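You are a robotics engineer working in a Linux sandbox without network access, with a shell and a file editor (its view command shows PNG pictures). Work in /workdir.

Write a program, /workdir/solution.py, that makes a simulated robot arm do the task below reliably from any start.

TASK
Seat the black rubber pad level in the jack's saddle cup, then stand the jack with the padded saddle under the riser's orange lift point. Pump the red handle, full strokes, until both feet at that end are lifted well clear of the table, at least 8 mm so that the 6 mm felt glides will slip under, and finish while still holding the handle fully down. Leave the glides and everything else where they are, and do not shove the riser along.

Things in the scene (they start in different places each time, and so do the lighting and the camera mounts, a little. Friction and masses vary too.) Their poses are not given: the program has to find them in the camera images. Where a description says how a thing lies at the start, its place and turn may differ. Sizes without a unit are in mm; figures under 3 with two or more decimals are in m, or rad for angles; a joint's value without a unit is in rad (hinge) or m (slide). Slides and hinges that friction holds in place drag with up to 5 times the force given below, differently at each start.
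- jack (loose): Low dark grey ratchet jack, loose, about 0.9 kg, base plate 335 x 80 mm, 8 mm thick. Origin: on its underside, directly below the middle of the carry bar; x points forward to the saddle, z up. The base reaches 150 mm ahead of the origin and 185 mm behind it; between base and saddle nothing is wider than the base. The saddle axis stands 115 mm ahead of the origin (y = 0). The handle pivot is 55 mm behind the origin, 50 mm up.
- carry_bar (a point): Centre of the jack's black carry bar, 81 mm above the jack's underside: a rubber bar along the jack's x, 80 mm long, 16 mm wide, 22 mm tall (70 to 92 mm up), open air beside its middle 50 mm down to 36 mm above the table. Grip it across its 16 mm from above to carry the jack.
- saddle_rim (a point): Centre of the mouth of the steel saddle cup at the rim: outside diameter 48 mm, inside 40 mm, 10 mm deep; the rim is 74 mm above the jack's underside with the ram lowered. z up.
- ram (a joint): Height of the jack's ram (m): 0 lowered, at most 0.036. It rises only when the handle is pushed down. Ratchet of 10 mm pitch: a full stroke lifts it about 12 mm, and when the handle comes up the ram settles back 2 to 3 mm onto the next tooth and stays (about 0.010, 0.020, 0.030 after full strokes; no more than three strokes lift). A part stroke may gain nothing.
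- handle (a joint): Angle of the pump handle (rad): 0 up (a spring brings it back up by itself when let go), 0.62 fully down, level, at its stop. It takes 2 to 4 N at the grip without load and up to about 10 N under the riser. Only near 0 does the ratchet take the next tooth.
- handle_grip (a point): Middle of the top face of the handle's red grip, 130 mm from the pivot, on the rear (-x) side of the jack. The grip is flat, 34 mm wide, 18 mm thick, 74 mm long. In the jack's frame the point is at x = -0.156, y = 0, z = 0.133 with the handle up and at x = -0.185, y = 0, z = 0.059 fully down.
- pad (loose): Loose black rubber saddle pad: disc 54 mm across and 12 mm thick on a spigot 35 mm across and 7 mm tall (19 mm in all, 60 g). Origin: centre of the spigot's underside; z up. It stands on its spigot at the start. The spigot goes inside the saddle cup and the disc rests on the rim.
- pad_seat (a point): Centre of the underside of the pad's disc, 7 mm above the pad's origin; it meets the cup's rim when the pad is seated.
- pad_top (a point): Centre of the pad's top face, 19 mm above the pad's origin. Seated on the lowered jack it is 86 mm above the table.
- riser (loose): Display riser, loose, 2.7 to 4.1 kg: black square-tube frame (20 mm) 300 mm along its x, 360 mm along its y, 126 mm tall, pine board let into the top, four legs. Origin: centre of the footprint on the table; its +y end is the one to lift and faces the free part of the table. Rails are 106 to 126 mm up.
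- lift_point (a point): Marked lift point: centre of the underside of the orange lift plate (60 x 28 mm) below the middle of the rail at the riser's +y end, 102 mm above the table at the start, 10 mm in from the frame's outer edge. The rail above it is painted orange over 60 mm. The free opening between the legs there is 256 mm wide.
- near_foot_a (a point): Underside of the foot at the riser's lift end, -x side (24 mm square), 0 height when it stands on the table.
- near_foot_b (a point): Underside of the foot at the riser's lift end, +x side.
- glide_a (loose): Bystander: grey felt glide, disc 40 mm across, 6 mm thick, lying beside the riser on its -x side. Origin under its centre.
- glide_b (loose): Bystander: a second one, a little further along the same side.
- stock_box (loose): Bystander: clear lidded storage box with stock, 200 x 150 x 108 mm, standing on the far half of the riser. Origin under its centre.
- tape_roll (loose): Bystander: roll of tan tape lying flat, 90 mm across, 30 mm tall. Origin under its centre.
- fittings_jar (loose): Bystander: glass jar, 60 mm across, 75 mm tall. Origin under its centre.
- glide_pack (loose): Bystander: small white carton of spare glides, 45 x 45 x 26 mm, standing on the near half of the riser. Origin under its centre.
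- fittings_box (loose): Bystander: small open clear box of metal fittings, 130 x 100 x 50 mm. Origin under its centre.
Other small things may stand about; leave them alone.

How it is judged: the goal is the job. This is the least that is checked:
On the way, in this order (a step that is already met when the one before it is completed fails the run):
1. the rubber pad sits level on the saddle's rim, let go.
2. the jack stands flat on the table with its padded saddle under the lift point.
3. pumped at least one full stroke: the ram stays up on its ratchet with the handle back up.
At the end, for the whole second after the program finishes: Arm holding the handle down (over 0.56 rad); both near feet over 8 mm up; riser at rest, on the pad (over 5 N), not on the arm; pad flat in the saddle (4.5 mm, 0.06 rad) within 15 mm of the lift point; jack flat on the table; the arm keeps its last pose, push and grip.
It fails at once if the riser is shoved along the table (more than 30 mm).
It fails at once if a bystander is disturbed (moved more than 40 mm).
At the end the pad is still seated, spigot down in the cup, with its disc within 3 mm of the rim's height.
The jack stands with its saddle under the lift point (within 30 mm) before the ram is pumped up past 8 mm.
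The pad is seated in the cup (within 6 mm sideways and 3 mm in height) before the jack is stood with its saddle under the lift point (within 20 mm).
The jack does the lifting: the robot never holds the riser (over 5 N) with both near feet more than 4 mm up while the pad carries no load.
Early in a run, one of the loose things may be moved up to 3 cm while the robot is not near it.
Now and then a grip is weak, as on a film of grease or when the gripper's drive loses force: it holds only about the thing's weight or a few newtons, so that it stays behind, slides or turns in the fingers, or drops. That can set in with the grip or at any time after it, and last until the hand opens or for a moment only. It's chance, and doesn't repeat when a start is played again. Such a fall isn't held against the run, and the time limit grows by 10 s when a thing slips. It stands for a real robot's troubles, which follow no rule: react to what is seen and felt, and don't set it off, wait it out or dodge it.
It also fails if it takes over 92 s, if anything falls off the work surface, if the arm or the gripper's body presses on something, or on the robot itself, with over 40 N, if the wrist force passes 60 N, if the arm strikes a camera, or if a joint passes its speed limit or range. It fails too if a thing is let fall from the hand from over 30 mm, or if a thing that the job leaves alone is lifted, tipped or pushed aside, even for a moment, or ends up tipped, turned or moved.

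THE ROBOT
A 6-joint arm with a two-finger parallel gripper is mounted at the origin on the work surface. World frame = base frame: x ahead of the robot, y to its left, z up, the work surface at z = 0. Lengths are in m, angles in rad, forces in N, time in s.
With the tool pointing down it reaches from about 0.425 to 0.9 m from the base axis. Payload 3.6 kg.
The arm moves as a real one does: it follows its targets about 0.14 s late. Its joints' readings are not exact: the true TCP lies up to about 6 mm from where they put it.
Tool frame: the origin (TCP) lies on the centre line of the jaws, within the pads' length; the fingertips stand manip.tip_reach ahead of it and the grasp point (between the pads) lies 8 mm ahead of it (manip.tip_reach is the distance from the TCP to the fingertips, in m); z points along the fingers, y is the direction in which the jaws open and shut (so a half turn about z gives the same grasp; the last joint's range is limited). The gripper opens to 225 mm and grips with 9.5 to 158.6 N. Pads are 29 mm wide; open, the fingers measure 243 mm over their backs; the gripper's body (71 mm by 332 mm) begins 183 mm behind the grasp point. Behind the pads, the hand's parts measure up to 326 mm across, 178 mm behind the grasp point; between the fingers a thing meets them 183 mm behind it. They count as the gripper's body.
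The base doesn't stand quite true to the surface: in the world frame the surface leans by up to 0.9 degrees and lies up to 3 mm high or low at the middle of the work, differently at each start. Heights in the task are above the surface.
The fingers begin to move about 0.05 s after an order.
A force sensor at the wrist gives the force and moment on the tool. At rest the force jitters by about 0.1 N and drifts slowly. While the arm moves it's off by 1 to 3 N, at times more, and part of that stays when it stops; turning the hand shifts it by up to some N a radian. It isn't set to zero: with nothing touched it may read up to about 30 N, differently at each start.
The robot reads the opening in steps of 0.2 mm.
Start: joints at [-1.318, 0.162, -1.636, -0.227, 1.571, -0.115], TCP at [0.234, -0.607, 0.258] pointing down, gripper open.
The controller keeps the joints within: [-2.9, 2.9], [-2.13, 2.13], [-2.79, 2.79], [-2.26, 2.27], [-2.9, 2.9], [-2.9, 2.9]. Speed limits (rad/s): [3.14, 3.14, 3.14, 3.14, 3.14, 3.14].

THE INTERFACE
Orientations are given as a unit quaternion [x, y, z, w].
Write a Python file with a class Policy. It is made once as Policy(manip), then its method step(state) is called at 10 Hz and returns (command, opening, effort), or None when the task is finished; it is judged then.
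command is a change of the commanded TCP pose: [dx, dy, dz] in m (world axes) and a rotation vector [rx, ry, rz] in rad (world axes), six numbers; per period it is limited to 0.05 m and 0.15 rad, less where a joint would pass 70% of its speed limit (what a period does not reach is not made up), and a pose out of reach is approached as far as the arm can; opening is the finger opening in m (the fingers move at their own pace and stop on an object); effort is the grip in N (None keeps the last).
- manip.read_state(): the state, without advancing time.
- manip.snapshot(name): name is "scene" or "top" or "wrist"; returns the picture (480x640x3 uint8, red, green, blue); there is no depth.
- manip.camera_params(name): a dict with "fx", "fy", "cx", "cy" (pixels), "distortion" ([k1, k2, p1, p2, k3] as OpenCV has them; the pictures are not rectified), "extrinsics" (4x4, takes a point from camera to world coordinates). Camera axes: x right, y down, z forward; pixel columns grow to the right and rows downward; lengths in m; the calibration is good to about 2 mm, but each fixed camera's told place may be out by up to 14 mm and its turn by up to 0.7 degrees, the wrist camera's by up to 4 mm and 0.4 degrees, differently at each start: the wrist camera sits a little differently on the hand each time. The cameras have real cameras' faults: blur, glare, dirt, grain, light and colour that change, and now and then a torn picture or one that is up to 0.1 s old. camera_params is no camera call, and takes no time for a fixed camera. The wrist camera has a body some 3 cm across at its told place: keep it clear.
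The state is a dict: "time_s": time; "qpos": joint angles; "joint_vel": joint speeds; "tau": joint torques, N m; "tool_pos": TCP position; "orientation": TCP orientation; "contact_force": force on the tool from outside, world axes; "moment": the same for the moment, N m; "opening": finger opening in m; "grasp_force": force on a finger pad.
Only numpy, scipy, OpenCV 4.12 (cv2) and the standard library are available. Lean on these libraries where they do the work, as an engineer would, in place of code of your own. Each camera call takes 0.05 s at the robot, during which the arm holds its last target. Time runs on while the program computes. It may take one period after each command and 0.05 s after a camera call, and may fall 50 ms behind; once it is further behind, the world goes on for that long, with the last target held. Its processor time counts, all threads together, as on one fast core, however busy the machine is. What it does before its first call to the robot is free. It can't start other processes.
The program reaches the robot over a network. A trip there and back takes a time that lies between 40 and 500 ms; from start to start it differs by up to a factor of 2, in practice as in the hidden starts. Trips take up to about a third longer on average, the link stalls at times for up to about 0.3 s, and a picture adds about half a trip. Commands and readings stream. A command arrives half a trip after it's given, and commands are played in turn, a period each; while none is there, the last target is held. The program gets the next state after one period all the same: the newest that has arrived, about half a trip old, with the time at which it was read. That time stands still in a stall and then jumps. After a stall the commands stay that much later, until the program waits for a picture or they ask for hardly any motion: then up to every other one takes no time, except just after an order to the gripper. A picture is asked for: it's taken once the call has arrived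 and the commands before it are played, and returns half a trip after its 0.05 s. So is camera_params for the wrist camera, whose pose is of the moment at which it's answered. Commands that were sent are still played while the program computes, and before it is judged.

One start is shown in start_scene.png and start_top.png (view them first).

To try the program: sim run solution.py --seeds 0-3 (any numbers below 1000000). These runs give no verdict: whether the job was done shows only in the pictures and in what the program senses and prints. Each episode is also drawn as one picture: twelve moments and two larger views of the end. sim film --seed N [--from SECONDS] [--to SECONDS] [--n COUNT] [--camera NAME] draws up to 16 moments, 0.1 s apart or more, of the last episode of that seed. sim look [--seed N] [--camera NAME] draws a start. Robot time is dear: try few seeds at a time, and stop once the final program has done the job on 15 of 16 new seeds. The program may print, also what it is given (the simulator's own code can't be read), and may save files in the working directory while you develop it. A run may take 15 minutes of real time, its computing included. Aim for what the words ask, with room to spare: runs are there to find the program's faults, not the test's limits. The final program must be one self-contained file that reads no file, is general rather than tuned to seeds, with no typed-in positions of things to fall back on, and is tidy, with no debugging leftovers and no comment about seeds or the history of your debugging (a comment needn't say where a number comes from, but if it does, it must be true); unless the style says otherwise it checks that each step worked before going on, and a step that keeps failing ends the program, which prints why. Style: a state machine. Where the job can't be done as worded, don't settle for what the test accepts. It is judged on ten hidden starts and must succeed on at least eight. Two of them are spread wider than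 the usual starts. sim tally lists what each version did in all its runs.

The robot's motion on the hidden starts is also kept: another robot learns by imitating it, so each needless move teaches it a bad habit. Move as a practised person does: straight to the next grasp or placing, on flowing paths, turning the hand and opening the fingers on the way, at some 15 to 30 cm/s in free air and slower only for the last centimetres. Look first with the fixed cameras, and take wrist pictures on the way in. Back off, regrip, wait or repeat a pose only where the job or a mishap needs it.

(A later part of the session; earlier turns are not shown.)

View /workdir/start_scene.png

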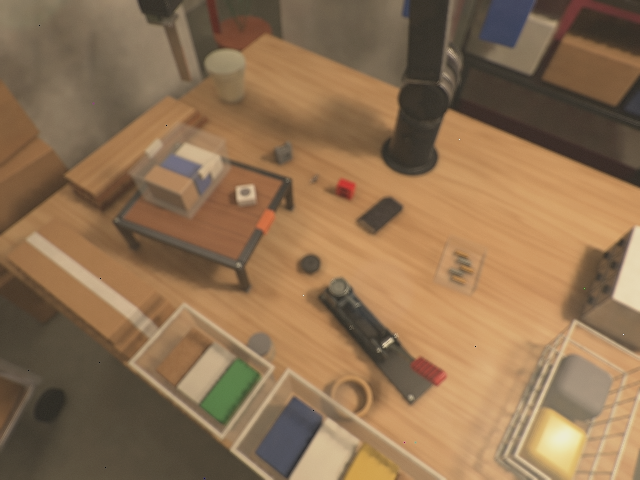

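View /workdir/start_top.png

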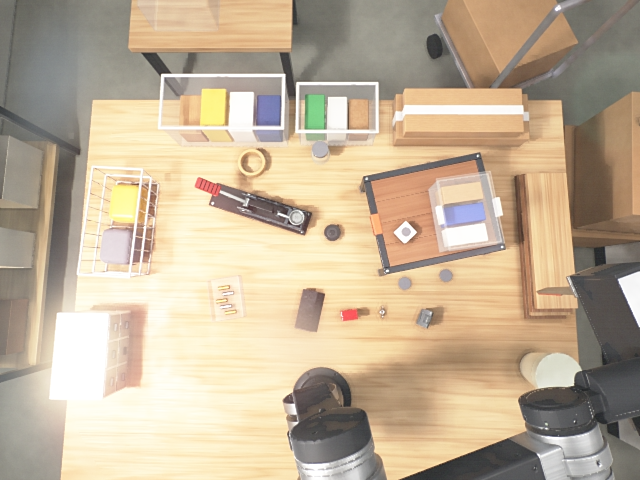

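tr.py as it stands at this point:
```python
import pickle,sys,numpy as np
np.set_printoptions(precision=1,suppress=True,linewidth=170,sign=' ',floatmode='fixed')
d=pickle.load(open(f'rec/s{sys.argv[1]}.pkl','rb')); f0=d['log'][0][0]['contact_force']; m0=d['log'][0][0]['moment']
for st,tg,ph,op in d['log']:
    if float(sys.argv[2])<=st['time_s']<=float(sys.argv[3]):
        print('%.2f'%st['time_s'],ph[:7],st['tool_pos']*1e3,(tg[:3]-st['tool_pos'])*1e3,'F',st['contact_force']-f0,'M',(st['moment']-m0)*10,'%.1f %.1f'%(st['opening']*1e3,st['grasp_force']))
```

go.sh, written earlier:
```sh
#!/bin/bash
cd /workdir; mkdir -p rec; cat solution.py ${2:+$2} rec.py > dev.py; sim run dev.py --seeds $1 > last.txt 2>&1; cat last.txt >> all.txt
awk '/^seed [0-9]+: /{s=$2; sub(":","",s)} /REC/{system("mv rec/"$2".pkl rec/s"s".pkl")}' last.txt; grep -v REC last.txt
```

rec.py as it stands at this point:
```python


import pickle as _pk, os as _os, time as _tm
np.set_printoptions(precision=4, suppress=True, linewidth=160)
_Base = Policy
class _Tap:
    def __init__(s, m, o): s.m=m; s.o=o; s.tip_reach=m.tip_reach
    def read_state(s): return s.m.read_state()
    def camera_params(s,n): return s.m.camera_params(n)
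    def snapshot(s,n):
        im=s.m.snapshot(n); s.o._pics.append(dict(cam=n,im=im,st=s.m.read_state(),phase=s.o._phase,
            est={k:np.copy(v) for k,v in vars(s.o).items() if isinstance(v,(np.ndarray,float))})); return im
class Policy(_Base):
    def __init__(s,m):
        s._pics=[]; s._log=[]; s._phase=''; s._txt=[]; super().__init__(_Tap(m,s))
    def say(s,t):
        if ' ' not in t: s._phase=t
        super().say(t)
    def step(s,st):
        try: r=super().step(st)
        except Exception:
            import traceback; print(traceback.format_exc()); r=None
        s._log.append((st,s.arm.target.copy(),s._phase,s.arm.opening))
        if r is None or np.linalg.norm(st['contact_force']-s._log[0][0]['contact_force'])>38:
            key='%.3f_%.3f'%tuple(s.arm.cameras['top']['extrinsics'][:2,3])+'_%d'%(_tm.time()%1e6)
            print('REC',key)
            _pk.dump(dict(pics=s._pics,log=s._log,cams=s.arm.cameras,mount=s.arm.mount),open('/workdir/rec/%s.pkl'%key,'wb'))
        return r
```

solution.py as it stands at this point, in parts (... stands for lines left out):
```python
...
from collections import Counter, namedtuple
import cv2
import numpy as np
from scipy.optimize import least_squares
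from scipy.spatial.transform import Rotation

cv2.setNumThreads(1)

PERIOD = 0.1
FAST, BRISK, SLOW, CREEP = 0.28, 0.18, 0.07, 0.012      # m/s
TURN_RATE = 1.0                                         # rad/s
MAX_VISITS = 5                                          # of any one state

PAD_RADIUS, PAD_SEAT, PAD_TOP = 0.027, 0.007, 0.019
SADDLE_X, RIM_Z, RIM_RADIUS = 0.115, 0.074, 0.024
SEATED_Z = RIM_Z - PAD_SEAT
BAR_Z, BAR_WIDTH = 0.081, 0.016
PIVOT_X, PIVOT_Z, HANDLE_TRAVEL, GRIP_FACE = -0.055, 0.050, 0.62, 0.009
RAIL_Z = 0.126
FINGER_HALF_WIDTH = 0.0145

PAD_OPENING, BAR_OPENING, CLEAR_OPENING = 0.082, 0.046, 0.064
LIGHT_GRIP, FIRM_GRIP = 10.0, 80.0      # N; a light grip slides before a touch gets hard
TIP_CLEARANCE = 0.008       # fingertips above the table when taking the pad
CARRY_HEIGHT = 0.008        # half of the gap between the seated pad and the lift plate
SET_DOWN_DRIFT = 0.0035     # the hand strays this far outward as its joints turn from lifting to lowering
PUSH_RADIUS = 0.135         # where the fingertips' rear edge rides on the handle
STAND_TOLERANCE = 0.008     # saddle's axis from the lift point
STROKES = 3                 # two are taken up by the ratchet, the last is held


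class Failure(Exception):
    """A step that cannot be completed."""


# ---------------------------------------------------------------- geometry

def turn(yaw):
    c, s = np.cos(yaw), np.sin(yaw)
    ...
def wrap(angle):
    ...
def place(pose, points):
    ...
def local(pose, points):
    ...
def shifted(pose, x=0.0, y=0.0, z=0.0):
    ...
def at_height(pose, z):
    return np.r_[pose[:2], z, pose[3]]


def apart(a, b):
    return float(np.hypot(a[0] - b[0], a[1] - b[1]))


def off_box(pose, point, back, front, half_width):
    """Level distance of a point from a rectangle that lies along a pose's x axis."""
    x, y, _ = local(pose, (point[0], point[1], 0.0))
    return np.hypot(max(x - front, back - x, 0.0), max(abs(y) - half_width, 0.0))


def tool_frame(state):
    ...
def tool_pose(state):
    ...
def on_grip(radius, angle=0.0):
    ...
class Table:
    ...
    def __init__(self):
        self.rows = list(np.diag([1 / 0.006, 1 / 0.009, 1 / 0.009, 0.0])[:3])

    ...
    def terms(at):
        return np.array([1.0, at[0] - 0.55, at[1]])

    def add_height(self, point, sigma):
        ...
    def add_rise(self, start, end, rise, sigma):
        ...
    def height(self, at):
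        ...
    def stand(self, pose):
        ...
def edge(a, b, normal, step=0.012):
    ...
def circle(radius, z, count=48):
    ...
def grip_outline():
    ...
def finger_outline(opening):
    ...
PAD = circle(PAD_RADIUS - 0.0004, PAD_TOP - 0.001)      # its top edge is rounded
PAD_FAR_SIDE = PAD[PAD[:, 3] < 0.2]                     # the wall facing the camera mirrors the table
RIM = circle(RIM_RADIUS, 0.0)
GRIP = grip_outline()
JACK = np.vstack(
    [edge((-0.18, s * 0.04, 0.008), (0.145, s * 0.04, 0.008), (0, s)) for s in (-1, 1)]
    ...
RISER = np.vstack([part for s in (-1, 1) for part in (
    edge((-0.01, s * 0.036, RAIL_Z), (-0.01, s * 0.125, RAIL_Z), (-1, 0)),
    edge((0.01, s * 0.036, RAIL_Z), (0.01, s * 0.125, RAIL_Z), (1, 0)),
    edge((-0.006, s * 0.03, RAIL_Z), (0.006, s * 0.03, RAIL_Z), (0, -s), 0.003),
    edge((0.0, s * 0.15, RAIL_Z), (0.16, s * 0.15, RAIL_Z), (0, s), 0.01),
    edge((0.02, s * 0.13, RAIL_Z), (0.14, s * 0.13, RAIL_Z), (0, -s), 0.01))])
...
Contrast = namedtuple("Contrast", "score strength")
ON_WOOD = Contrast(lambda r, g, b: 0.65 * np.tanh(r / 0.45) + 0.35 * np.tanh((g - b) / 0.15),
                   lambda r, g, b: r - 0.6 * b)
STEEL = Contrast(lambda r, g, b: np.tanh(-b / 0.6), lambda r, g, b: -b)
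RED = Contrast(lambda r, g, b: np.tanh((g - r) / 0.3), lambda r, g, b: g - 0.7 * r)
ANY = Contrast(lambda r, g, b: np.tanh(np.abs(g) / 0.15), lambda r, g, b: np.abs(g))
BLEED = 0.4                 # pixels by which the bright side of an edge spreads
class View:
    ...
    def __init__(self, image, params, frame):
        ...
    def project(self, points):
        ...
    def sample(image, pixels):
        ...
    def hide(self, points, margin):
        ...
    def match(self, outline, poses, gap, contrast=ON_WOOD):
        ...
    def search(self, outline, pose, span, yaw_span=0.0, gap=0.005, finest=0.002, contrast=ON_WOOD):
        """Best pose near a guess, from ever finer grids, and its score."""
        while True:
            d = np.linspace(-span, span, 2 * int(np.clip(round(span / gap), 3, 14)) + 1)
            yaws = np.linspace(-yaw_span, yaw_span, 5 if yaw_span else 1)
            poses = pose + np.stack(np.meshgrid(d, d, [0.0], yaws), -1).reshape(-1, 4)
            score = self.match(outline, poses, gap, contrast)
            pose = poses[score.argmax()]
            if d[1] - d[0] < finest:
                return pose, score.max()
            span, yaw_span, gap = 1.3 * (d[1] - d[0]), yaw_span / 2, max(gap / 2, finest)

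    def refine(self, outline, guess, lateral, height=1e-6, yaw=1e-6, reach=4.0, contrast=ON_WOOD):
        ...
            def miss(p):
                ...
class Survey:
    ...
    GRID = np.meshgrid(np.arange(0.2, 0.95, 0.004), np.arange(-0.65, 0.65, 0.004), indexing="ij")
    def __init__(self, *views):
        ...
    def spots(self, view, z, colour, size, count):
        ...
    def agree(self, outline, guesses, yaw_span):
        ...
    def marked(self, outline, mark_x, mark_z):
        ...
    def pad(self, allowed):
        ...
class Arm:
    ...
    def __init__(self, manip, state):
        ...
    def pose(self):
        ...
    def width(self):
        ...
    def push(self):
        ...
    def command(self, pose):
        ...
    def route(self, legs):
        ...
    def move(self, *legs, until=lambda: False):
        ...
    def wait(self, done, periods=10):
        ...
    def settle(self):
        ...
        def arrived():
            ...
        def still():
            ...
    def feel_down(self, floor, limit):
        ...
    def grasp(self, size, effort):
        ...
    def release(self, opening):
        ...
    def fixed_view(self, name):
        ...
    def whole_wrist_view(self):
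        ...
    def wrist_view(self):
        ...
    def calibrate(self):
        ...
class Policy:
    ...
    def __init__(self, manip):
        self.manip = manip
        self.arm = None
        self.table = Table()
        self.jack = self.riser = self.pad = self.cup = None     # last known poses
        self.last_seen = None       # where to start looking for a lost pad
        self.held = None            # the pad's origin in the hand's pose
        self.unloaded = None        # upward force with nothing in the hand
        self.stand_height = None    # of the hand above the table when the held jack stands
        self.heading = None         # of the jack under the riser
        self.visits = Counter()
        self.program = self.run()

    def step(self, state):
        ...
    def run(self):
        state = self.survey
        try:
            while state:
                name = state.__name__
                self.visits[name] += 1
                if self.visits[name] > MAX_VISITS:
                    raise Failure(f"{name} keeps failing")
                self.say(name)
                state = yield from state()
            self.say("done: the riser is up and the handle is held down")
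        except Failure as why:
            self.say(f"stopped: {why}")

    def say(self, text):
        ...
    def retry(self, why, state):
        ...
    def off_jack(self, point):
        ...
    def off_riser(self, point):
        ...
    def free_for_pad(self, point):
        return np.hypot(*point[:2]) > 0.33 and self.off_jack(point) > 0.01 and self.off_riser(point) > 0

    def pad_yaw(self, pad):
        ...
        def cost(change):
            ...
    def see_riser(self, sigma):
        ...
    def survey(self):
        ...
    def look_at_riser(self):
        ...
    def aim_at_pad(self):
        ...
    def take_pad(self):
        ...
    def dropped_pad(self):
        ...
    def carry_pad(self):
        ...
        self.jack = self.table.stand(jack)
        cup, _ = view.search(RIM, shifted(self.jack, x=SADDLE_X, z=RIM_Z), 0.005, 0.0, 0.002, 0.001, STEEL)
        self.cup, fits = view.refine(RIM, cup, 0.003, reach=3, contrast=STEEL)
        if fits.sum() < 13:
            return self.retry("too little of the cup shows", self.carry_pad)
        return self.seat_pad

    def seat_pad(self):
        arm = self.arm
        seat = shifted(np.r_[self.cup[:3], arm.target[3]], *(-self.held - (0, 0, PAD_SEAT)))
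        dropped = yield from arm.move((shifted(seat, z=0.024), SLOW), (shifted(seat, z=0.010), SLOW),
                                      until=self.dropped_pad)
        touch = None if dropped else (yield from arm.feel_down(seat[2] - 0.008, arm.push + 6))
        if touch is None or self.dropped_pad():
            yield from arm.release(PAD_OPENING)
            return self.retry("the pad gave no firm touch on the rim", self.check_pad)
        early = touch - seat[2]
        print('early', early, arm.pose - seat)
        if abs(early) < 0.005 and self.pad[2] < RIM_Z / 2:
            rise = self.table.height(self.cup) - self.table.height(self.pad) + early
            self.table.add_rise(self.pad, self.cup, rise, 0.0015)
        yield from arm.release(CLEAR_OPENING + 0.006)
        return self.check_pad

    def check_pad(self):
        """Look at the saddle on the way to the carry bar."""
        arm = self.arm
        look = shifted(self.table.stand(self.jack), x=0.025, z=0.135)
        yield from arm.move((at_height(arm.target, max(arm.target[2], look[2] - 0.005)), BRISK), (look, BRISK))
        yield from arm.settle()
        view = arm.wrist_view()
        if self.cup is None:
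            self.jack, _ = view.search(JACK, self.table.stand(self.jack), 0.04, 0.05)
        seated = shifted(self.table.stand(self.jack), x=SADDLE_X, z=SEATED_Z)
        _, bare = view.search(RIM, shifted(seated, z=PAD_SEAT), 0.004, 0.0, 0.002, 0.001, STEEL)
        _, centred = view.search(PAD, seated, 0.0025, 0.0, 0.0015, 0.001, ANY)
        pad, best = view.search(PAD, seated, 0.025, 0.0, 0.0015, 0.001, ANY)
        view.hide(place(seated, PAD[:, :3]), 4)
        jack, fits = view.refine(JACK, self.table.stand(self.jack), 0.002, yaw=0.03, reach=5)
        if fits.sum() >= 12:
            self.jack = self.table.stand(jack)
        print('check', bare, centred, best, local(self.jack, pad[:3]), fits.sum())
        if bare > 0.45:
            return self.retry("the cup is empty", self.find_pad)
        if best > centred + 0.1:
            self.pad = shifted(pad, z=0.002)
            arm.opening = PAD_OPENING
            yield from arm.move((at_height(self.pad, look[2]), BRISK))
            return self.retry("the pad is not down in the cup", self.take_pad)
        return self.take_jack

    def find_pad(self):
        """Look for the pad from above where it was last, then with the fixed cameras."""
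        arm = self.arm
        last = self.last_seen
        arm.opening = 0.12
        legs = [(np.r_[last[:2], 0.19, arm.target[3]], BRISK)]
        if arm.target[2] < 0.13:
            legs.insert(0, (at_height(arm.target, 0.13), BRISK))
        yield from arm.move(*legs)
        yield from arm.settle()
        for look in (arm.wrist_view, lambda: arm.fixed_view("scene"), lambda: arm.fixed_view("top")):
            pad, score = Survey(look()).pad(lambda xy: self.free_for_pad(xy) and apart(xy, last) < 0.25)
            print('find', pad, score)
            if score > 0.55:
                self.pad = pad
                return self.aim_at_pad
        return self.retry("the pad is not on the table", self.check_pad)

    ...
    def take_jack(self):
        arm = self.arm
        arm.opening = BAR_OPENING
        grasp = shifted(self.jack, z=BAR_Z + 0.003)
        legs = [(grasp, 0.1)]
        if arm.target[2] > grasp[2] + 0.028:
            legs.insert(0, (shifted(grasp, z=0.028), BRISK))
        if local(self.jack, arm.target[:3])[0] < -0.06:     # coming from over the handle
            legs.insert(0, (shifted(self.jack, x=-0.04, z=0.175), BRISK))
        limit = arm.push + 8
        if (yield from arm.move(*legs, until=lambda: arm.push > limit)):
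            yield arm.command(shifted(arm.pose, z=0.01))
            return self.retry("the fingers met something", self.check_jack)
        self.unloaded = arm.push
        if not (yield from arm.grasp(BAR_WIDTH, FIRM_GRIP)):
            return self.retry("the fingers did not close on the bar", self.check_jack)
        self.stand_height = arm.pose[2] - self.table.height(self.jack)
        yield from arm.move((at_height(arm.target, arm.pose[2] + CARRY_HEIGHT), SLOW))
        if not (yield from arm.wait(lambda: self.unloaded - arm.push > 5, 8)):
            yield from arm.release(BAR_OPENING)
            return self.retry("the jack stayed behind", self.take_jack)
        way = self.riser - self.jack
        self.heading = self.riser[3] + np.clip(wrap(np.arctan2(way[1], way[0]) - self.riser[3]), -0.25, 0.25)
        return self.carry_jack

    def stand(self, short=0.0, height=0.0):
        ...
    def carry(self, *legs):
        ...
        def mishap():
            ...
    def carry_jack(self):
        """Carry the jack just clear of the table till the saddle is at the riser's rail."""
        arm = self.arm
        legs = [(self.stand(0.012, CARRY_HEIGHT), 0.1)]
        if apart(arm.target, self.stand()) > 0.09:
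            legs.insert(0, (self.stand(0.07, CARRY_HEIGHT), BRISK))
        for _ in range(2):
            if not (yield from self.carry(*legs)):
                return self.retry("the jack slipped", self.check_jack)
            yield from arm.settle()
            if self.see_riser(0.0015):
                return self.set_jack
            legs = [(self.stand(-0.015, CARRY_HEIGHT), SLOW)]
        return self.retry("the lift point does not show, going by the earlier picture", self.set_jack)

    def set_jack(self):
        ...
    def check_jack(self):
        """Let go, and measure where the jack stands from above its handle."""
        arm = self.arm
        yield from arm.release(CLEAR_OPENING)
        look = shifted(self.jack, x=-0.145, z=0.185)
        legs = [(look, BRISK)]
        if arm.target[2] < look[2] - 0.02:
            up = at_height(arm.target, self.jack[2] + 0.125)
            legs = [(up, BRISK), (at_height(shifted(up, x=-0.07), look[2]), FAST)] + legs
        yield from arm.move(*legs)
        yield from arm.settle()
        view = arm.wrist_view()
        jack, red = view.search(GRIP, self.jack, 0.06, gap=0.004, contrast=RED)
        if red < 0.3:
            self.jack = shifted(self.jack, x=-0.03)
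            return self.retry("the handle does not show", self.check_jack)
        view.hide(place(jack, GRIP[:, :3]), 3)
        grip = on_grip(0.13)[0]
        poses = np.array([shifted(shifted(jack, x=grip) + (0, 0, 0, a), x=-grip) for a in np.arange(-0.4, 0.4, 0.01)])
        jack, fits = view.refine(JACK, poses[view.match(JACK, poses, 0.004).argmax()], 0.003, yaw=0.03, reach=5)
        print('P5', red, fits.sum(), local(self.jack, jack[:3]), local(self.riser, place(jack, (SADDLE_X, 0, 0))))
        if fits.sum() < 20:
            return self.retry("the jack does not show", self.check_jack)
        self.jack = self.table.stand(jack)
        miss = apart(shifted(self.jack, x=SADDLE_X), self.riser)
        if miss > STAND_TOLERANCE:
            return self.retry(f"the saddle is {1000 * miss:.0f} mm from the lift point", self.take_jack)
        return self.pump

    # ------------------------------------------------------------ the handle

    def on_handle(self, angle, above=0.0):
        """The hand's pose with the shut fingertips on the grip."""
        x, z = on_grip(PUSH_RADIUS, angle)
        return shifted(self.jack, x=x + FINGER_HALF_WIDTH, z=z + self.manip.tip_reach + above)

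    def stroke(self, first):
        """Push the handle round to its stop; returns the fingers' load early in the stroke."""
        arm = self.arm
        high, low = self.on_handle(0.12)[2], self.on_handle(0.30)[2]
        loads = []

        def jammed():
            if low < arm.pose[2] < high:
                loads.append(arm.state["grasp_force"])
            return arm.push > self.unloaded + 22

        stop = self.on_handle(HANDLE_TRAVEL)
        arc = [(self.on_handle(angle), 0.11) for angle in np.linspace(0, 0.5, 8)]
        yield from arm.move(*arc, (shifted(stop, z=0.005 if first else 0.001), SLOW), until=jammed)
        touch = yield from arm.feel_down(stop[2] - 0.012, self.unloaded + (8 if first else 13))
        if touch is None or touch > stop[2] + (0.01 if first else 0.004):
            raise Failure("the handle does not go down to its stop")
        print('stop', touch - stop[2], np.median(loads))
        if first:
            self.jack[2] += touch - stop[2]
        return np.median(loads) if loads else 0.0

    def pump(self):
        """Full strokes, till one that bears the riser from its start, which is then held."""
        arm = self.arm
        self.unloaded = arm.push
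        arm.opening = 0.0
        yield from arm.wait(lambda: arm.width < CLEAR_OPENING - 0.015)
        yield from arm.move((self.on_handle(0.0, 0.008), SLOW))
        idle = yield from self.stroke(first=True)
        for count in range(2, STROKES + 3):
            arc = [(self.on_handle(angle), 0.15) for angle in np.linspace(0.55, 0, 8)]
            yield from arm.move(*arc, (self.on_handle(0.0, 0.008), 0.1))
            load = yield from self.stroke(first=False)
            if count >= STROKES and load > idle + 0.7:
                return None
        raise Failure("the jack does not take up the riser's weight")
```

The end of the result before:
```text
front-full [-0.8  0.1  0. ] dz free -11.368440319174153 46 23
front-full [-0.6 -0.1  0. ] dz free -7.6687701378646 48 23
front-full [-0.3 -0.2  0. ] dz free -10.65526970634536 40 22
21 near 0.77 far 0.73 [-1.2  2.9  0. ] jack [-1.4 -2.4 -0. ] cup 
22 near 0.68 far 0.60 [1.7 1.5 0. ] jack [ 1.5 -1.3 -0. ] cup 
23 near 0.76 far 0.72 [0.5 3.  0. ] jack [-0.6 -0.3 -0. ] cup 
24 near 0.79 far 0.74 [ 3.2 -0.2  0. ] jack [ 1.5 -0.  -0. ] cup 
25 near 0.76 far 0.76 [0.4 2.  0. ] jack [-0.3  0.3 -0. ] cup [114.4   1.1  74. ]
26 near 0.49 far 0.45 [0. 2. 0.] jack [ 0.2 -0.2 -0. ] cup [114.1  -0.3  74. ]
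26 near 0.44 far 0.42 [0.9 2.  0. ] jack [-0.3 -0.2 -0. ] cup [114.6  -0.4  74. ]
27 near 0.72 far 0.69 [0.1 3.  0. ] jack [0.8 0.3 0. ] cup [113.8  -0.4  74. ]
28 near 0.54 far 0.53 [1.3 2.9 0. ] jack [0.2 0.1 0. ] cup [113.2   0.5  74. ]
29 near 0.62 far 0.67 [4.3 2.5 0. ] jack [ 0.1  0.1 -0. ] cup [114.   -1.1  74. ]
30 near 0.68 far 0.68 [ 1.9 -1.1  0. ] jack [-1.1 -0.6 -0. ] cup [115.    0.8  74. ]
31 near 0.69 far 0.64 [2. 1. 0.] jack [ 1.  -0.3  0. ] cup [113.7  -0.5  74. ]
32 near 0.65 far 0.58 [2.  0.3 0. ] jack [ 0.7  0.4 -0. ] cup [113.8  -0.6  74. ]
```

```bash
cd /workdir; python3 - <<'E'
s=open('solution.py').read()
def R(a,b):
    global s
    assert s.count(a)==1,(a,s.count(a)); s=s.replace(a,b)
a=s.index("    def seat_pad"); b=s.index("    def find_pad")
s=s[:a]+'''    def seat_pad(self):
        """Lower the pad till it rests.  A stop that comes too soon is the spigot on the rim."""
        arm = self.arm
        seat = shifted(np.r_[self.cup[:3], arm.target[3]], *(-self.held - (0, 0, PAD_SEAT)))
        touch = None
        if not (yield from arm.move((shifted(seat, z=0.024), SLOW), (shifted(seat, z=0.010), SLOW),
                                    until=self.dropped_pad)):
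            free = arm.state["contact_force"]
            touch = yield from arm.feel_down(seat[2] - 0.008, free[2] + 6)
        self.felt_seated = touch is not None and touch < seat[2] + 0.0045 and not self.dropped_pad()
        print('early', touch and touch - seat[2])
        if self.felt_seated:
            if self.visits["seat_pad"] == 1:
                rise = self.table.height(self.cup) - self.table.height(self.pad) + touch - seat[2]
                self.table.add_rise(self.pad, self.cup, rise, 0.0015)
        elif touch is not None and self.visits["seat_pad"] % 2 and not self.dropped_pad():
            # The rim pushes the spigot toward the cup's centre; a flat stop only pushes toward the base.
            force = arm.state["contact_force"] - free
            side = force[:2] + 0.28 * force[2] * seat[:2] / np.hypot(*seat[:2])
            self.cup[:2] += 0.0028 * side / max(np.hypot(*side), 2.0)
            return self.retry("the spigot met the rim", self.seat_pad)
        yield from arm.release(0.07)
        return self.check_pad

    def check_pad(self):
        """Look at the saddle on the way to the carry bar."""
        arm = self.arm
        jack = self.table.stand(self.jack)
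        look = shifted(jack, x=0.025, z=0.135)
        yield from arm.move((at_height(arm.target, max(arm.target[2], look[2] - 0.005)), BRISK), (look, BRISK))
        yield from arm.settle()
        view = arm.wrist_view()
        if self.cup is None:
            jack, _ = view.search(JACK, jack, 0.04, 0.05)
        clear = view.clear.copy()
        view.hide(place(shifted(jack, x=SADDLE_X, z=SEATED_Z), PAD[:, :3]), 3)
        jack, fits = view.refine(JACK, jack, 0.003, yaw=0.03, reach=5)
        if fits.sum() >= 12:
            self.jack = self.table.stand(jack)
        view.clear = clear

        seated = shifted(self.table.stand(self.jack), x=SADDLE_X, z=SEATED_Z)
        _, bare = view.search(RIM, shifted(seated, z=PAD_SEAT), 0.004, 0.0, 0.002, 0.001, STEEL)
        poses = grid(seated, 0.03, 30)
        score = view.match(PAD, poses, 0.0012, ANY)
        in_cup = np.hypot(*(poses - seated)[:, :2].T) < 0.0035
        print('check', bare, score[in_cup].max(), score[~in_cup].max(), local(seated, poses[score.argmax(), :3]), fits.sum())
        if bare > 0.45:
            return self.retry("the cup is empty", self.find_pad)
        if score.max() > score[in_cup].max() + (0.1 if self.felt_seated else 0.025):
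            self.pad = shifted(poses[score.argmax()], z=0.002)
            arm.opening = PAD_OPENING
            yield from arm.move((at_height(self.pad, look[2]), BRISK))
            return self.retry("the pad is not down in the cup", self.take_pad)
        return self.take_jack

'''+s[b:]
R('''            d = np.linspace(-span, span, 2 * int(np.clip(round(span / gap), 3, 14)) + 1)
            yaws = np.linspace(-yaw_span, yaw_span, 5 if yaw_span else 1)
            poses = pose + np.stack(np.meshgrid(d, d, [0.0], yaws), -1).reshape(-1, 4)
''','''            steps = int(np.clip(round(span / gap), 3, 14))
            poses = grid(pose, span, steps, yaw_span)
''')
R("if d[1] - d[0] < finest:","if span / steps < finest:")
R("1.3 * (d[1] - d[0])","1.3 * span / steps")
R('''def off_box(''','''def grid(pose, span, steps, yaw_span=0.0):
    """Poses on a level square around a pose, with so many steps to either side."""
    d = np.linspace(-span, span, 2 * steps + 1)
    yaws = np.linspace(-yaw_span, yaw_span, 5 if yaw_span else 1)
    return pose + np.stack(np.meshgrid(d, d, [0.0], yaws), -1).reshape(-1, 4)


def off_box(''')
R("        self.unloaded = None ","        self.felt_seated = False    # the pad came to rest at the rim's height\n        self.unloaded = None ")
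R("        arm.opening = 0.12\n","        arm.opening, self.felt_seated = 0.12, False\n")
open('solution.py','w').write(s)
s=open('inj.py').read()
open('inj.py','w').write(s)
E
echo "off 0.0045 0" > mode; ./go.sh 33 inj.py; echo "off -0.003 0.004" > mode; ./go.sh 34 inj.py;  echo "drop seat_pad 3" > mode; ./go.sh 35 inj.py; echo "loose take_jack 12" > mode; ./go.sh 36 inj.py
```

```text
seed 33: ran (30.67 s, 0.24 s of it while the program computed)
  peaks (forces smoothed over 0.04 s; joint_speed as a share of its limit): {'wrist_N': 28.72, 'joint_speed': 0.29}
  printed:
      0.0 s  survey
      0.2 s  look_at_riser
      3.7 s  aim_at_pad
      5.0 s  take_pad
      6.8 s  carry_pad
      8.6 s  seat_pad
    early 0.003828808284620469
     11.0 s  check_pad
    check 0.0060558617 0.89633673 0.8643586 [0.0021 0.0018 0.    ] 33
     12.4 s  take_jack
     14.3 s  carry_jack
     16.7 s  set_jack
     17.8 s  check_jack
    P5 0.8580148 42 [ 0.0008 -0.     -0.    ] [ 0.0014 -0.0014  0.0008]
     19.9 s  pump
    stop -0.002407433177321852 1.1975230438108042
    stop -0.0002792982641418168 1.4380338889685929
    stop -0.00033238470416165067 3.8690183663931066
     29.3 s  done: the riser is up and the handle is held down
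seed 33 drawn, picture: /workdir/pics/film_32_33.png
1 run
seed 34: ran (40.01 s, 0.4 s of it while the program computed)
  peaks (forces smoothed over 0.04 s; joint_speed as a share of its limit): {'wrist_N': 22.94, 'joint_speed': 0.33}
  printed:
      0.0 s  survey
      0.2 s  look_at_riser
      3.5 s  aim_at_pad
      5.2 s  take_pad
      6.9 s  carry_pad
      8.9 s  seat_pad
    early 0.00869795040013413
     10.3 s  the spigot met the rim
     10.3 s  seat_pad
    early 0.007351967657221903
     12.1 s  check_pad
    check 0.20019965 0.6496729 0.7542637 [-0.0031  0.0052  0.    ] 32
     14.3 s  the pad is not down in the cup
     14.3 s  take_pad
     16.3 s  carry_pad
     17.3 s  seat_pad
    early 0.0003765998481842503
     19.9 s  check_pad
    check 0.20180775 0.797929 0.69512063 [0.0006 0.0013 0.    ] 31
     21.4 s  take_jack
     23.3 s  carry_jack
     26.1 s  set_jack
     27.6 s  check_jack
    P5 0.8677865 41 [-0.004   0.0007 -0.    ] [-0.0034  0.0003  0.0006]
     29.7 s  pump
    stop 0.0015627612860441564 1.1161328066151555
    stop 0.00011523649603124853 1.2492678324598927
    stop 0.00011823789761844505 3.456274327278379
     38.6 s  done: the riser is up and the handle is held down
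seed 34 drawn, picture: /workdir/pics/film_33_34.png
1 run
seed 35: ran (37.18 s, 0.3 s of it while the program computed)
  peaks (forces smoothed over 0.04 s; joint_speed as a share of its limit): {'wrist_N': 29.08, 'joint_speed': 0.29}
  printed:
      0.0 s  survey
      0.2 s  look_at_riser
      3.8 s  aim_at_pad
      5.1 s  take_pad
      6.8 s  carry_pad
      8.8 s  seat_pad
    early None
     10.2 s  check_pad
    check 0.0006673022 0.45287064 0.6559745 [ 0.0004 -0.0212  0.    ] 12
     12.4 s  the pad is not down in the cup
     12.4 s  take_pad
     14.0 s  carry_pad
     15.2 s  seat_pad
    early 0.0018343661650614268
     17.7 s  check_pad
    check 0.093446314 0.66710573 0.6609805 [0.002 0.002 0.   ] 36
     19.2 s  take_jack
     21.0 s  carry_jack
     23.3 s  set_jack
     24.6 s  check_jack
    P5 0.83562064 44 [ 0.0001  0.0025 -0.    ] [0.0007 0.0014 0.0002]
     26.9 s  pump
    stop 0.0030003664102639382 1.333746813641028
    stop 0.0004770431366706851 1.3191086048323086
    stop -0.00022944529585089413 3.1641951276765212
     35.8 s  done: the riser is up and the handle is held down
seed 35 drawn, picture: /workdir/pics/film_34_35.png
1 run
seed 36: ran (37.33 s, 0.23 s of it while the program computed)
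  peaks (forces smoothed over 0.04 s; joint_speed as a share of its limit): {'wrist_N': 24.97, 'joint_speed': 0.34}
  printed:
      0.0 s  survey
      0.2 s  look_at_riser
      3.9 s  aim_at_pad
      5.3 s  take_pad
      7.1 s  carry_pad
      8.9 s  seat_pad
    early -0.0008970184736145637
     11.6 s  check_pad
    check 0.14086995 0.77141494 0.79148656 [-0.0004  0.004   0.    ] 33
     13.2 s  take_jack
     15.6 s  the fingers did not close on the bar
     15.6 s  check_jack
    P5 0.8733588 39 [0.0006 0.0013 0.    ] [-0.2731 -0.0197  0.0001]
     17.8 s  the saddle is 274 mm from the lift point
     17.8 s  take_jack
     20.6 s  carry_jack
     22.9 s  set_jack
     24.3 s  check_jack
    P5 0.86868554 41 [-0.0014  0.0021 -0.    ] [-0.0013  0.0018 -0.0008]
     26.6 s  pump
    stop -0.0010547665600713213 1.3870021865027127
    stop -0.00016800193026705879 1.3780361222643478
    stop -0.00021544866831768594 3.4526280428997325
     35.9 s  done: the riser is up and the handle is held down
seed 36 drawn, picture: /workdir/pics/film_35_36.png
1 run
```

```bash
cd /workdir; python3 tr.py 34 9.8 12.1; python3 tr.py 33 10.2 11; python3 -c "
import pickle;d=pickle.load(open('rec/s34.pkl','rb'));print(d['pics'][8]['est']['jack'])"; python3 tr.py 36 14.2 15.7
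```

```text
9.83 seat_pa [ 550.1  145.1  104.5] [-0.1 -0.1 -6.8] F [ 0.4  0.1 -0.9] M [-2.1  0.8 -2.2] 53.7 10.0
9.93 seat_pa [ 549.9  144.8  101.1] [ 0.0  0.2 -4.6] F [-0.1  0.4 -1.2] M [-1.8  0.6 -2.1] 53.7 10.0
10.03 seat_pa [ 550.0  144.7   99.5] [-0.1  0.2 -4.2] F [ 0.4  0.6 -0.6] M [-1.6  0.7 -2.2] 53.7 10.0
10.13 seat_pa [ 550.1  144.7   98.3] [-0.1  0.2 -4.3] F [ 0.2  0.7 -0.3] M [-1.8  0.5 -2.2] 53.7 10.0
10.23 seat_pa [ 550.5  144.8   97.6] [-0.5  0.2  0.0] F [-2.4  0.1  7.8] M [-2.4  9.3 -2.4] 53.7 10.0
10.33 seat_pa [ 551.3  144.9   97.2] [-1.3  0.2  1.5] F [-2.8  0.8 12.3] M [-0.4  9.7 -2.5] 53.7 10.0
10.43 seat_pa [ 551.5  144.9   96.9] [-1.4  0.7  5.3] F [-2.5  0.8 11.3] M [ 0.3  8.9 -2.3] 53.7 10.1
10.53 seat_pa [ 551.5  144.9   96.9] [-1.2  1.5  9.3] F [-2.3  0.9 11.4] M [ 0.5  8.6 -2.6] 53.7 10.1
10.63 seat_pa [ 549.7  144.7   95.9] [  0.7   2.3  11.2] F [ 0.0  1.3  9.4] M [ 0.4  2.4 -2.4] 53.7 10.1
10.73 seat_pa [ 546.3  144.3   95.5] [ 4.2  3.0  8.8] F [-0.8  0.1 -2.9] M [-1.7  1.9 -2.4] 53.7 10.0
10.83 seat_pa [ 547.6  144.4  100.3] [ 2.9  2.9  0.5] F [ 0.4  0.1 -0.0] M [-1.7  0.2 -2.4] 53.7 10.0
10.93 seat_pa [ 549.5  144.7  103.7] [ 1.0  2.6 -4.6] F [ 0.7  0.2  1.4] M [-1.5 -0.5 -2.1] 53.7 10.0
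11.03 seat_pa [ 549.5  145.0  103.8] [ 0.9  2.3 -4.9] F [-0.5  0.2 -0.9] M [-1.9  0.8 -2.3] 53.7 10.0
11.13 seat_pa [ 552.0  145.9  105.3] [-1.6  1.4 -7.6] F [ 0.2 -0.1  0.4] M [-2.0  0.7 -2.2] 53.7 10.0
11.23 seat_pa [ 554.1  146.7  105.3] [-3.7  0.6 -8.8] F [ 0.4  0.6  1.1] M [-1.3 -0.6 -2.2] 53.7 10.0
11.33 seat_pa [ 553.2  147.0  103.0] [-2.7  0.3 -7.7] F [-0.0  0.2 -0.4] M [-1.6  0.9 -2.3] 53.7 10.0
11.43 seat_pa [ 552.0  147.0  100.4] [-1.6  0.2 -6.3] F [ 0.2  0.4 -0.1] M [-1.7  0.8 -2.2] 53.7 10.0
11.53 seat_pa [ 551.3  147.1   98.3] [-0.9  0.2 -5.4] F [ 0.1  0.4 -0.6] M [-1.7  0.7 -2.3] 53.7 10.0
11.63 seat_pa [ 551.0  147.1   96.6] [-0.6  0.2 -4.9] F [-1.6 -1.5  4.8] M [-5.9  4.6 -2.4] 53.7 10.0
11.73 seat_pa [ 552.0  147.2   96.2] [-1.5  0.1  0.0] F [-2.8 -0.5 12.8] M [-3.6 10.4 -2.5] 53.7 10.1
11.83 seat_pa [ 552.3  147.3   95.4] [-1.9  0.0  0.8] F [-3.7  0.1 14.7] M [-3.2 13.4 -2.4] 53.7 10.2
11.93 seat_pa [ 552.3  147.3   95.0] [-1.9  0.0  1.3] F [-3.6 -0.2 14.3] M [-3.4 13.4 -2.5] 53.7 10.2
12.03 seat_pa [ 551.5  147.1   94.3] [-1.0  0.1  1.9] F [ 0.7  0.3 -0.7] M [-1.8  0.1 -2.2] 59.2 0.0
10.21 seat_pa [ 502.4  108.6   98.1] [-0.1  0.2 -4.1] F [-0.0  0.3 -0.7] M [ 0.2  0.2  0.0] 53.7 10.0
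10.31 seat_pa [ 502.4  108.6   96.9] [-0.1  0.2 -4.1] F [-0.1  0.2 -0.6] M [ 0.2  0.1  0.2] 53.7 10.0
10.41 seat_pa [ 502.4  108.6   95.7] [-0.1  0.2 -4.1] F [-0.0  0.3  0.1] M [ 0.7  0.5 -0.1] 53.7 10.0
10.51 seat_pa [ 502.8  108.7   94.8] [-0.5  0.2 -4.4] F [-1.2  1.4  4.9] M [ 4.5  4.6 -0.2] 53.7 10.0
10.61 seat_pa [ 503.0  108.7   93.9] [-0.7  0.1  0.0] F [-1.4  3.3  7.0] M [ 12.1   5.1   0.0] 53.7 10.0
10.71 seat_pa [ 503.1  108.7   92.8] [-0.8  0.1  1.1] F [-0.8  3.8  6.6] M [ 12.4   4.0   0.1] 53.7 10.0
10.81 seat_pa [ 503.1  108.8   92.5] [-0.9  0.1  1.4] F [-1.0  4.1  6.6] M [ 12.9   3.8   0.3] 53.7 10.0
10.91 seat_pa [ 502.7  108.6   92.2] [-0.4  0.2  1.7] F [ 0.7 -0.4  0.7] M [-0.2 -1.7  0.2] 61.0 0.0
[ 0.58646679  0.24948958 -0.00572482 -1.94186779]
14.26 take_ja [ 496.5  207.0   82.4] [-0.7  0.0 -1.2] F [-0.1 -0.5  0.8] M [-0.7  1.2 -0.4] 30.3 0.0
14.36 take_ja [ 496.3  207.0   82.1] [-0.5  0.1 -1.0] F [-0.4 -0.8  0.9] M [-0.5  1.0 -0.3] 17.0 0.0
14.46 take_ja [ 496.3  206.9   82.1] [-0.4  0.1 -0.9] F [ 0.2  0.2 -0.4] M [-0.1 -0.2 -0.1] 19.2 0.0
14.56 take_ja [ 496.1  206.9   81.9] [-0.2  0.2 -0.7] F [-0.1 -0.2  0.2] M [-0.1  0.2 -0.3] 30.1 0.0
14.66 take_ja [ 496.0  206.9   81.9] [-0.1  0.2 -0.7] F [ 0.0 -0.1  0.4] M [-0.1  0.2 -0.3] 32.9 0.0
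14.76 take_ja [ 495.9  206.8   81.8] [-0.1  0.2 -0.6] F [-0.0 -0.0  0.5] M [-0.2  0.3 -0.3] 33.3 0.0
14.86 take_ja [ 495.9  206.8   81.8] [-0.1  0.2 -0.6] F [ 0.0 -0.0  0.3] M [-0.1  0.1 -0.2] 33.3 0.0
14.96 take_ja [ 495.9  206.8   81.8] [-0.1  0.2 -0.6] F [-0.1 -0.2  0.5] M [-0.1  0.4 -0.3] 33.3 0.0
15.06 take_ja [ 495.9  206.8   81.8] [-0.1  0.2 -0.6] F [-0.1 -0.1  0.5] M [-0.2  0.3 -0.3] 33.3 0.0
15.16 take_ja [ 495.9  206.8   81.8] [-0.1  0.2 -0.6] F [-0.0 -0.2  0.4] M [-0.1  0.2 -0.3] 33.3 0.0
15.26 take_ja [ 495.9  206.8   81.8] [-0.1  0.2 -0.6] F [-0.1 -0.2  0.1] M [ 0.0  0.3 -0.3] 33.3 0.0
15.36 take_ja [ 495.9  206.8   81.8] [-0.1  0.2 -0.6] F [-0.1 -0.1  0.2] M [-0.2  0.3 -0.3] 33.3 0.0
15.46 take_ja [ 495.9  206.8   81.8] [-0.1  0.2 -0.6] F [ 0.0 -0.1  0.3] M [-0.1  0.4 -0.4] 33.3 0.0
15.56 check_j [ 495.9  206.8   81.8] [-0.1  0.2 -0.6] F [ 0.0 -0.1  0.4] M [-0.2  0.2 -0.2] 33.3 0.0
15.66 check_j [ 495.9  206.8   81.8] [-0.1  0.2 -0.6] F [ 0.1 -0.2  0.4] M [-0.3  0.3 -0.2] 33.3 0.0
```

```bash
cd /workdir; python3 - <<'E'
import re
s=open('solution.py').read()
def R(a,b):
    global s
    assert s.count(a)==1,(a,s.count(a)); s=s.replace(a,b)
a=s.index("        touch = None\n        if not (yield"); b=s.index("        yield from arm.release(0.07)")
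s=s[:a]+'''        touch = None
        if not (yield from arm.move((shifted(seat, z=0.024), SLOW), (shifted(seat, z=0.010), SLOW),
                                    until=self.dropped_pad)):
            touch = yield from arm.feel_down(seat[2] - 0.008, arm.push + 6)
        first = self.visits["seat_pad"] == 1
        if touch is None or self.dropped_pad():
            self.say("the pad slipped in the fingers")
            self.seat_trust = UNFELT
        elif touch > seat[2] + 0.0045:
            self.say(f"the pad stopped {1000 * (touch - seat[2]):.1f} mm too high")
            self.seat_trust = FELT_HIGH if first else UNFELT
        else:
            self.say(f"the pad rests {1000 * (touch - seat[2]):+.1f} mm from the expected height")
            self.seat_trust = FELT_SEATED
            if first:
                rise = self.table.height(self.cup) - self.table.height(self.pad) + touch - seat[2]
                self.table.add_rise(self.pad, self.cup, rise, 0.0015)
'''+s[b:]
R("if score.max() > score[in_cup].max() + (0.1 if self.felt_seated else 0.025):","if score[~in_cup].max() > score[in_cup].max() + self.seat_trust:")
R("self.felt_seated = False    # the pad came to rest at the rim's height","self.seat_trust = UNFELT")
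R("arm.opening, self.felt_seated = 0.12, False","arm.opening, self.seat_trust = 0.12, UNFELT")
R("STROKES = 3                 # two are taken up by the ratchet, the last is held\n","""STROKES = 3                 # two are taken up by the ratchet, the last is held

# By how much a picture must score the pad off the cup's centre to count, given how it felt.
FELT_SEATED, UNFELT, FELT_HIGH = 0.1, 0.025, -0.02
""")
s=re.sub(r"\n +print\('.*","",s)
R("-0.25, 0.25)","-0.4, 0.4)")
R('''        """Carry the jack just clear of the table till the saddle is at the riser's rail."""
        arm = self.arm
        legs = [(self.stand(0.012, CARRY_HEIGHT), 0.1)]
        if apart(arm.target, self.stand()) > 0.09:
            legs.insert(0, (self.stand(0.07, CARRY_HEIGHT), BRISK))
''','''        """Carry the jack just clear of the table till the saddle is at the riser's rail.

        It is turned into line early, so that its ends sweep as little ground as they can.
        """
        arm = self.arm
        legs = [(self.stand(0.012, CARRY_HEIGHT), 0.1)]
        if apart(arm.target, self.stand()) > 0.09:
            near = self.stand(0.07, CARRY_HEIGHT)
            turned = np.r_[0.65 * arm.target[:3] + 0.35 * near[:3], self.heading]
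            legs = [(turned, BRISK), (near, BRISK)] + legs
''')
R('''        if miss > STAND_TOLERANCE:
            return self.retry(f"the saddle is {1000 * miss:.0f} mm from the lift point", self.take_jack)
        return self.pump''','''        self.say(f"the saddle is {1000 * miss:.1f} mm from the lift point")
        return self.pump if miss < STAND_TOLERANCE else self.take_jack''')
s=s[:s.index("    def stroke(")]+'''    def stroke(self, first):
        """Push the handle round to its stop; returns a finger's load early in the stroke."""
        arm = self.arm
        early, late = [], []
        levels = [self.on_handle(angle)[2] for angle in (0.12, 0.30, 0.38, 0.52)]

        def jammed():
            if levels[1] < arm.pose[2] < levels[0]:
                early.append(arm.state["grasp_force"])
            if levels[3] < arm.pose[2] < levels[2]:
                late.append(arm.push)
            return arm.push > self.unloaded + 22

        stop = self.on_handle(HANDLE_TRAVEL)
        arc = [(self.on_handle(angle), 0.11) for angle in np.linspace(0, 0.5, 8)]
        yield from arm.move(*arc, (shifted(stop, z=0.005 if first else 0.001), SLOW), until=jammed)
        touch = yield from arm.feel_down(stop[2] - 0.012, np.median(late or [self.unloaded + 8]) + 5.5)
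        if touch is None or touch > stop[2] + (0.01 if first else 0.005):
            raise Failure("the handle does not go down to its stop")
        load = np.median(early or [0.0])
        self.say(f"handle on its stop, {1000 * (touch - stop[2]):+.1f} mm from the expected height, "
                 f"finger load {load:.1f} N")
        if first:
            self.jack[2] += touch - stop[2]
        return load

    def pump(self):
        """Full strokes, till one that bears the riser from its start, which is then held."""
        arm = self.arm
        self.unloaded = arm.push
        arm.opening = 0.0
        yield from arm.move((self.on_handle(0.0, 0.008), SLOW))
        yield from arm.wait(lambda: arm.width < 0.025)
        idle = yield from self.stroke(first=True)
        for count in range(2, MAX_VISITS + 1):
            arc = [(self.on_handle(angle), 0.15) for angle in np.linspace(0.55, 0, 8)]
            yield from arm.move(*arc, (self.on_handle(0.0, 0.008), 0.1))
            load = yield from self.stroke(first=False)
            if count >= STROKES and load > idle + 0.7:
                return None
        raise Failure("the jack does not take up the riser's weight")
'''
R("MAX_VISITS = 5                                          # of any one state","MAX_TRIES = 5                                           # of any one step")
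s=s.replace("MAX_VISITS","MAX_TRIES")
R("        return np.array([1.0, at[0] - 0.55, at[1]])","        return np.array([1.0, at[0] - WORK_CENTRE_X, at[1]])")
R("FINGER_HALF_WIDTH = 0.0145\n","FINGER_HALF_WIDTH = 0.0145\nWORK_CENTRE_X, INNER_REACH = 0.55, 0.33\n")
R("> 0.33 and self.off_jack(point) > 0.01 and","> INNER_REACH and self.off_jack(point) > 0.01 and")
R("self.rows = list(np.diag([1 / 0.006, 1 / 0.009, 1 / 0.009, 0.0])[:3])","self.rows = list(np.eye(3, 4) / [[0.006], [0.009], [0.009]])    # near z = 0 and near level")
open('solution.py','w').write(s)
r=open('rec.py').read()
r=r.replace("        s._log.append(","        if r is None: s.manip.snapshot('scene'); s.manip.snapshot('top')\n        s._log.append(")
open('rec.py','w').write(r)
E
grep -n "print(" solution.py; ./go.sh 40-47 | grep -vE "  (survey|look_at_riser|seat_pad|check_pad|set_jack|check_jack|pump|carry_jack|carry_pad|take_pad)$|printed|drawn"
```

```text
494:        print(f"{self.arm.state['time_s']:5.1f} s  {text}")
seed 40: ran (33.4 s, 0.39 s of it while the program computed)
  peaks (forces smoothed over 0.04 s; joint_speed as a share of its limit): {'wrist_N': 27.04, 'joint_speed': 0.24}
      3.8 s  aim_at_pad
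      9.0 s  too little of the cup shows
     12.8 s  the pad slipped in the fingers
     14.5 s  take_jack
     22.9 s  the saddle is 0.5 mm from the lift point
     25.7 s  handle on its stop, -0.8 mm from the expected height, finger load 1.2 N
     28.8 s  handle on its stop, -0.1 mm from the expected height, finger load 1.5 N
     31.8 s  handle on its stop, +0.5 mm from the expected height, finger load 3.5 N
     31.8 s  done: the riser is up and the handle is held down
seed 41: ran (32.94 s, 0.33 s of it while the program computed)
  peaks (forces smoothed over 0.04 s; joint_speed as a share of its limit): {'wrist_N': 29.53, 'joint_speed': 0.28}
      4.0 s  aim_at_pad
     12.1 s  the pad rests -1.8 mm from the expected height
     14.0 s  take_jack
     22.1 s  the saddle is 1.4 mm from the lift point
     25.1 s  handle on its stop, -2.9 mm from the expected height, finger load 1.4 N
     28.1 s  handle on its stop, +0.4 mm from the expected height, finger load 1.4 N
     31.2 s  handle on its stop, -0.2 mm from the expected height, finger load 3.5 N
     31.2 s  done: the riser is up and the handle is held down
seed 42: ran (31.98 s, 0.33 s of it while the program computed)
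  peaks (forces smoothed over 0.04 s; joint_speed as a share of its limit): {'wrist_N': 27.02, 'joint_speed': 0.32}
      3.6 s  aim_at_pad
     11.5 s  the pad rests -0.7 mm from the expected height
     13.2 s  take_jack
     21.6 s  the saddle is 1.2 mm from the lift point
     24.1 s  handle on its stop, +2.4 mm from the expected height, finger load 1.3 N
     27.2 s  handle on its stop, -0.5 mm from the expected height, finger load 1.5 N
     30.3 s  handle on its stop, -0.6 mm from the expected height, finger load 3.5 N
     30.3 s  done: the riser is up and the handle is held down
seed 43: ran (29.97 s, 0.27 s of it while the program computed)
  peaks (forces smoothed over 0.04 s; joint_speed as a share of its limit): {'wrist_N': 26.89, 'joint_speed': 0.27}
      3.8 s  aim_at_pad
     10.3 s  the pad stopped 7.1 mm too high
     12.0 s  take_jack
     19.7 s  the saddle is 1.7 mm from the lift point
     22.5 s  handle on its stop, -0.9 mm from the expected height, finger load 1.1 N
     25.4 s  handle on its stop, +0.4 mm from the expected height, finger load 1.3 N
     28.4 s  handle on its stop, -0.2 mm from the expected height, finger load 3.3 N
     28.4 s  done: the riser is up and the handle is held down
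seed 44: ran (32.42 s, 0.38 s of it while the program computed)
  peaks (forces smoothed over 0.04 s; joint_speed as a share of its limit): {'wrist_N': 30.78, 'joint_speed': 0.25}
      3.8 s  aim_at_pad
     11.5 s  the pad rests -2.7 mm from the expected height
     13.2 s  take_jack
     21.7 s  the saddle is 1.5 mm from the lift point
     24.6 s  handle on its stop, -2.2 mm from the expected height, finger load 1.0 N
     27.7 s  handle on its stop, -0.2 mm from the expected height, finger load 1.2 N
     30.8 s  handle on its stop, -0.2 mm from the expected height, finger load 3.6 N
     30.8 s  done: the riser is up and the handle is held down
seed 45: ran (30.58 s, 0.31 s of it while the program computed)
  peaks (forces smoothed over 0.04 s; joint_speed as a share of its limit): {'wrist_N': 23.21, 'joint_speed': 0.25}
      3.6 s  aim_at_pad
     11.3 s  the pad rests -1.1 mm from the expected height
     12.9 s  take_jack
     20.5 s  the saddle is 2.6 mm from the lift point
     23.2 s  handle on its stop, +0.3 mm from the expected height, finger load 1.3 N
     26.1 s  handle on its stop, +0.2 mm from the expected height, finger load 1.5 N
     29.0 s  handle on its stop, +0.3 mm from the expected height, finger load 3.4 N
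     29.0 s  done: the riser is up and the handle is held down
seed 46: ran (32.38 s, 0.26 s of it while the program computed)
  peaks (forces smoothed over 0.04 s; joint_speed as a share of its limit): {'wrist_N': 29.5, 'joint_speed': 0.28}
      3.8 s  aim_at_pad
     11.4 s  the pad rests -0.2 mm from the expected height
     13.2 s  take_jack
     21.6 s  the saddle is 3.6 mm from the lift point
     24.6 s  handle on its stop, -3.1 mm from the expected height, finger load 1.2 N
     27.6 s  handle on its stop, +0.3 mm from the expected height, finger load 1.2 N
     30.6 s  handle on its stop, -0.3 mm from the expected height, finger load 3.6 N
     30.6 s  done: the riser is up and the handle is held down
seed 47: ran (32.91 s, 0.31 s of it while the program computed)
  peaks (forces smoothed over 0.04 s; joint_speed as a share of its limit): {'wrist_N': 21.22, 'joint_speed': 0.27}
      3.9 s  aim_at_pad
      9.1 s  too little of the cup shows
     12.4 s  the pad rests -1.6 mm from the expected height
     14.1 s  take_jack
     22.5 s  the saddle is 0.5 mm from the lift point
     25.3 s  handle on its stop, -1.0 mm from the expected height, finger load 1.2 N
     28.3 s  handle on its stop, +0.2 mm from the expected height, finger load 1.4 N
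     31.3 s  handle on its stop, +0.1 mm from the expected height, finger load 3.1 N
     31.3 s  done: the riser is up and the handle is held down
8 run
```

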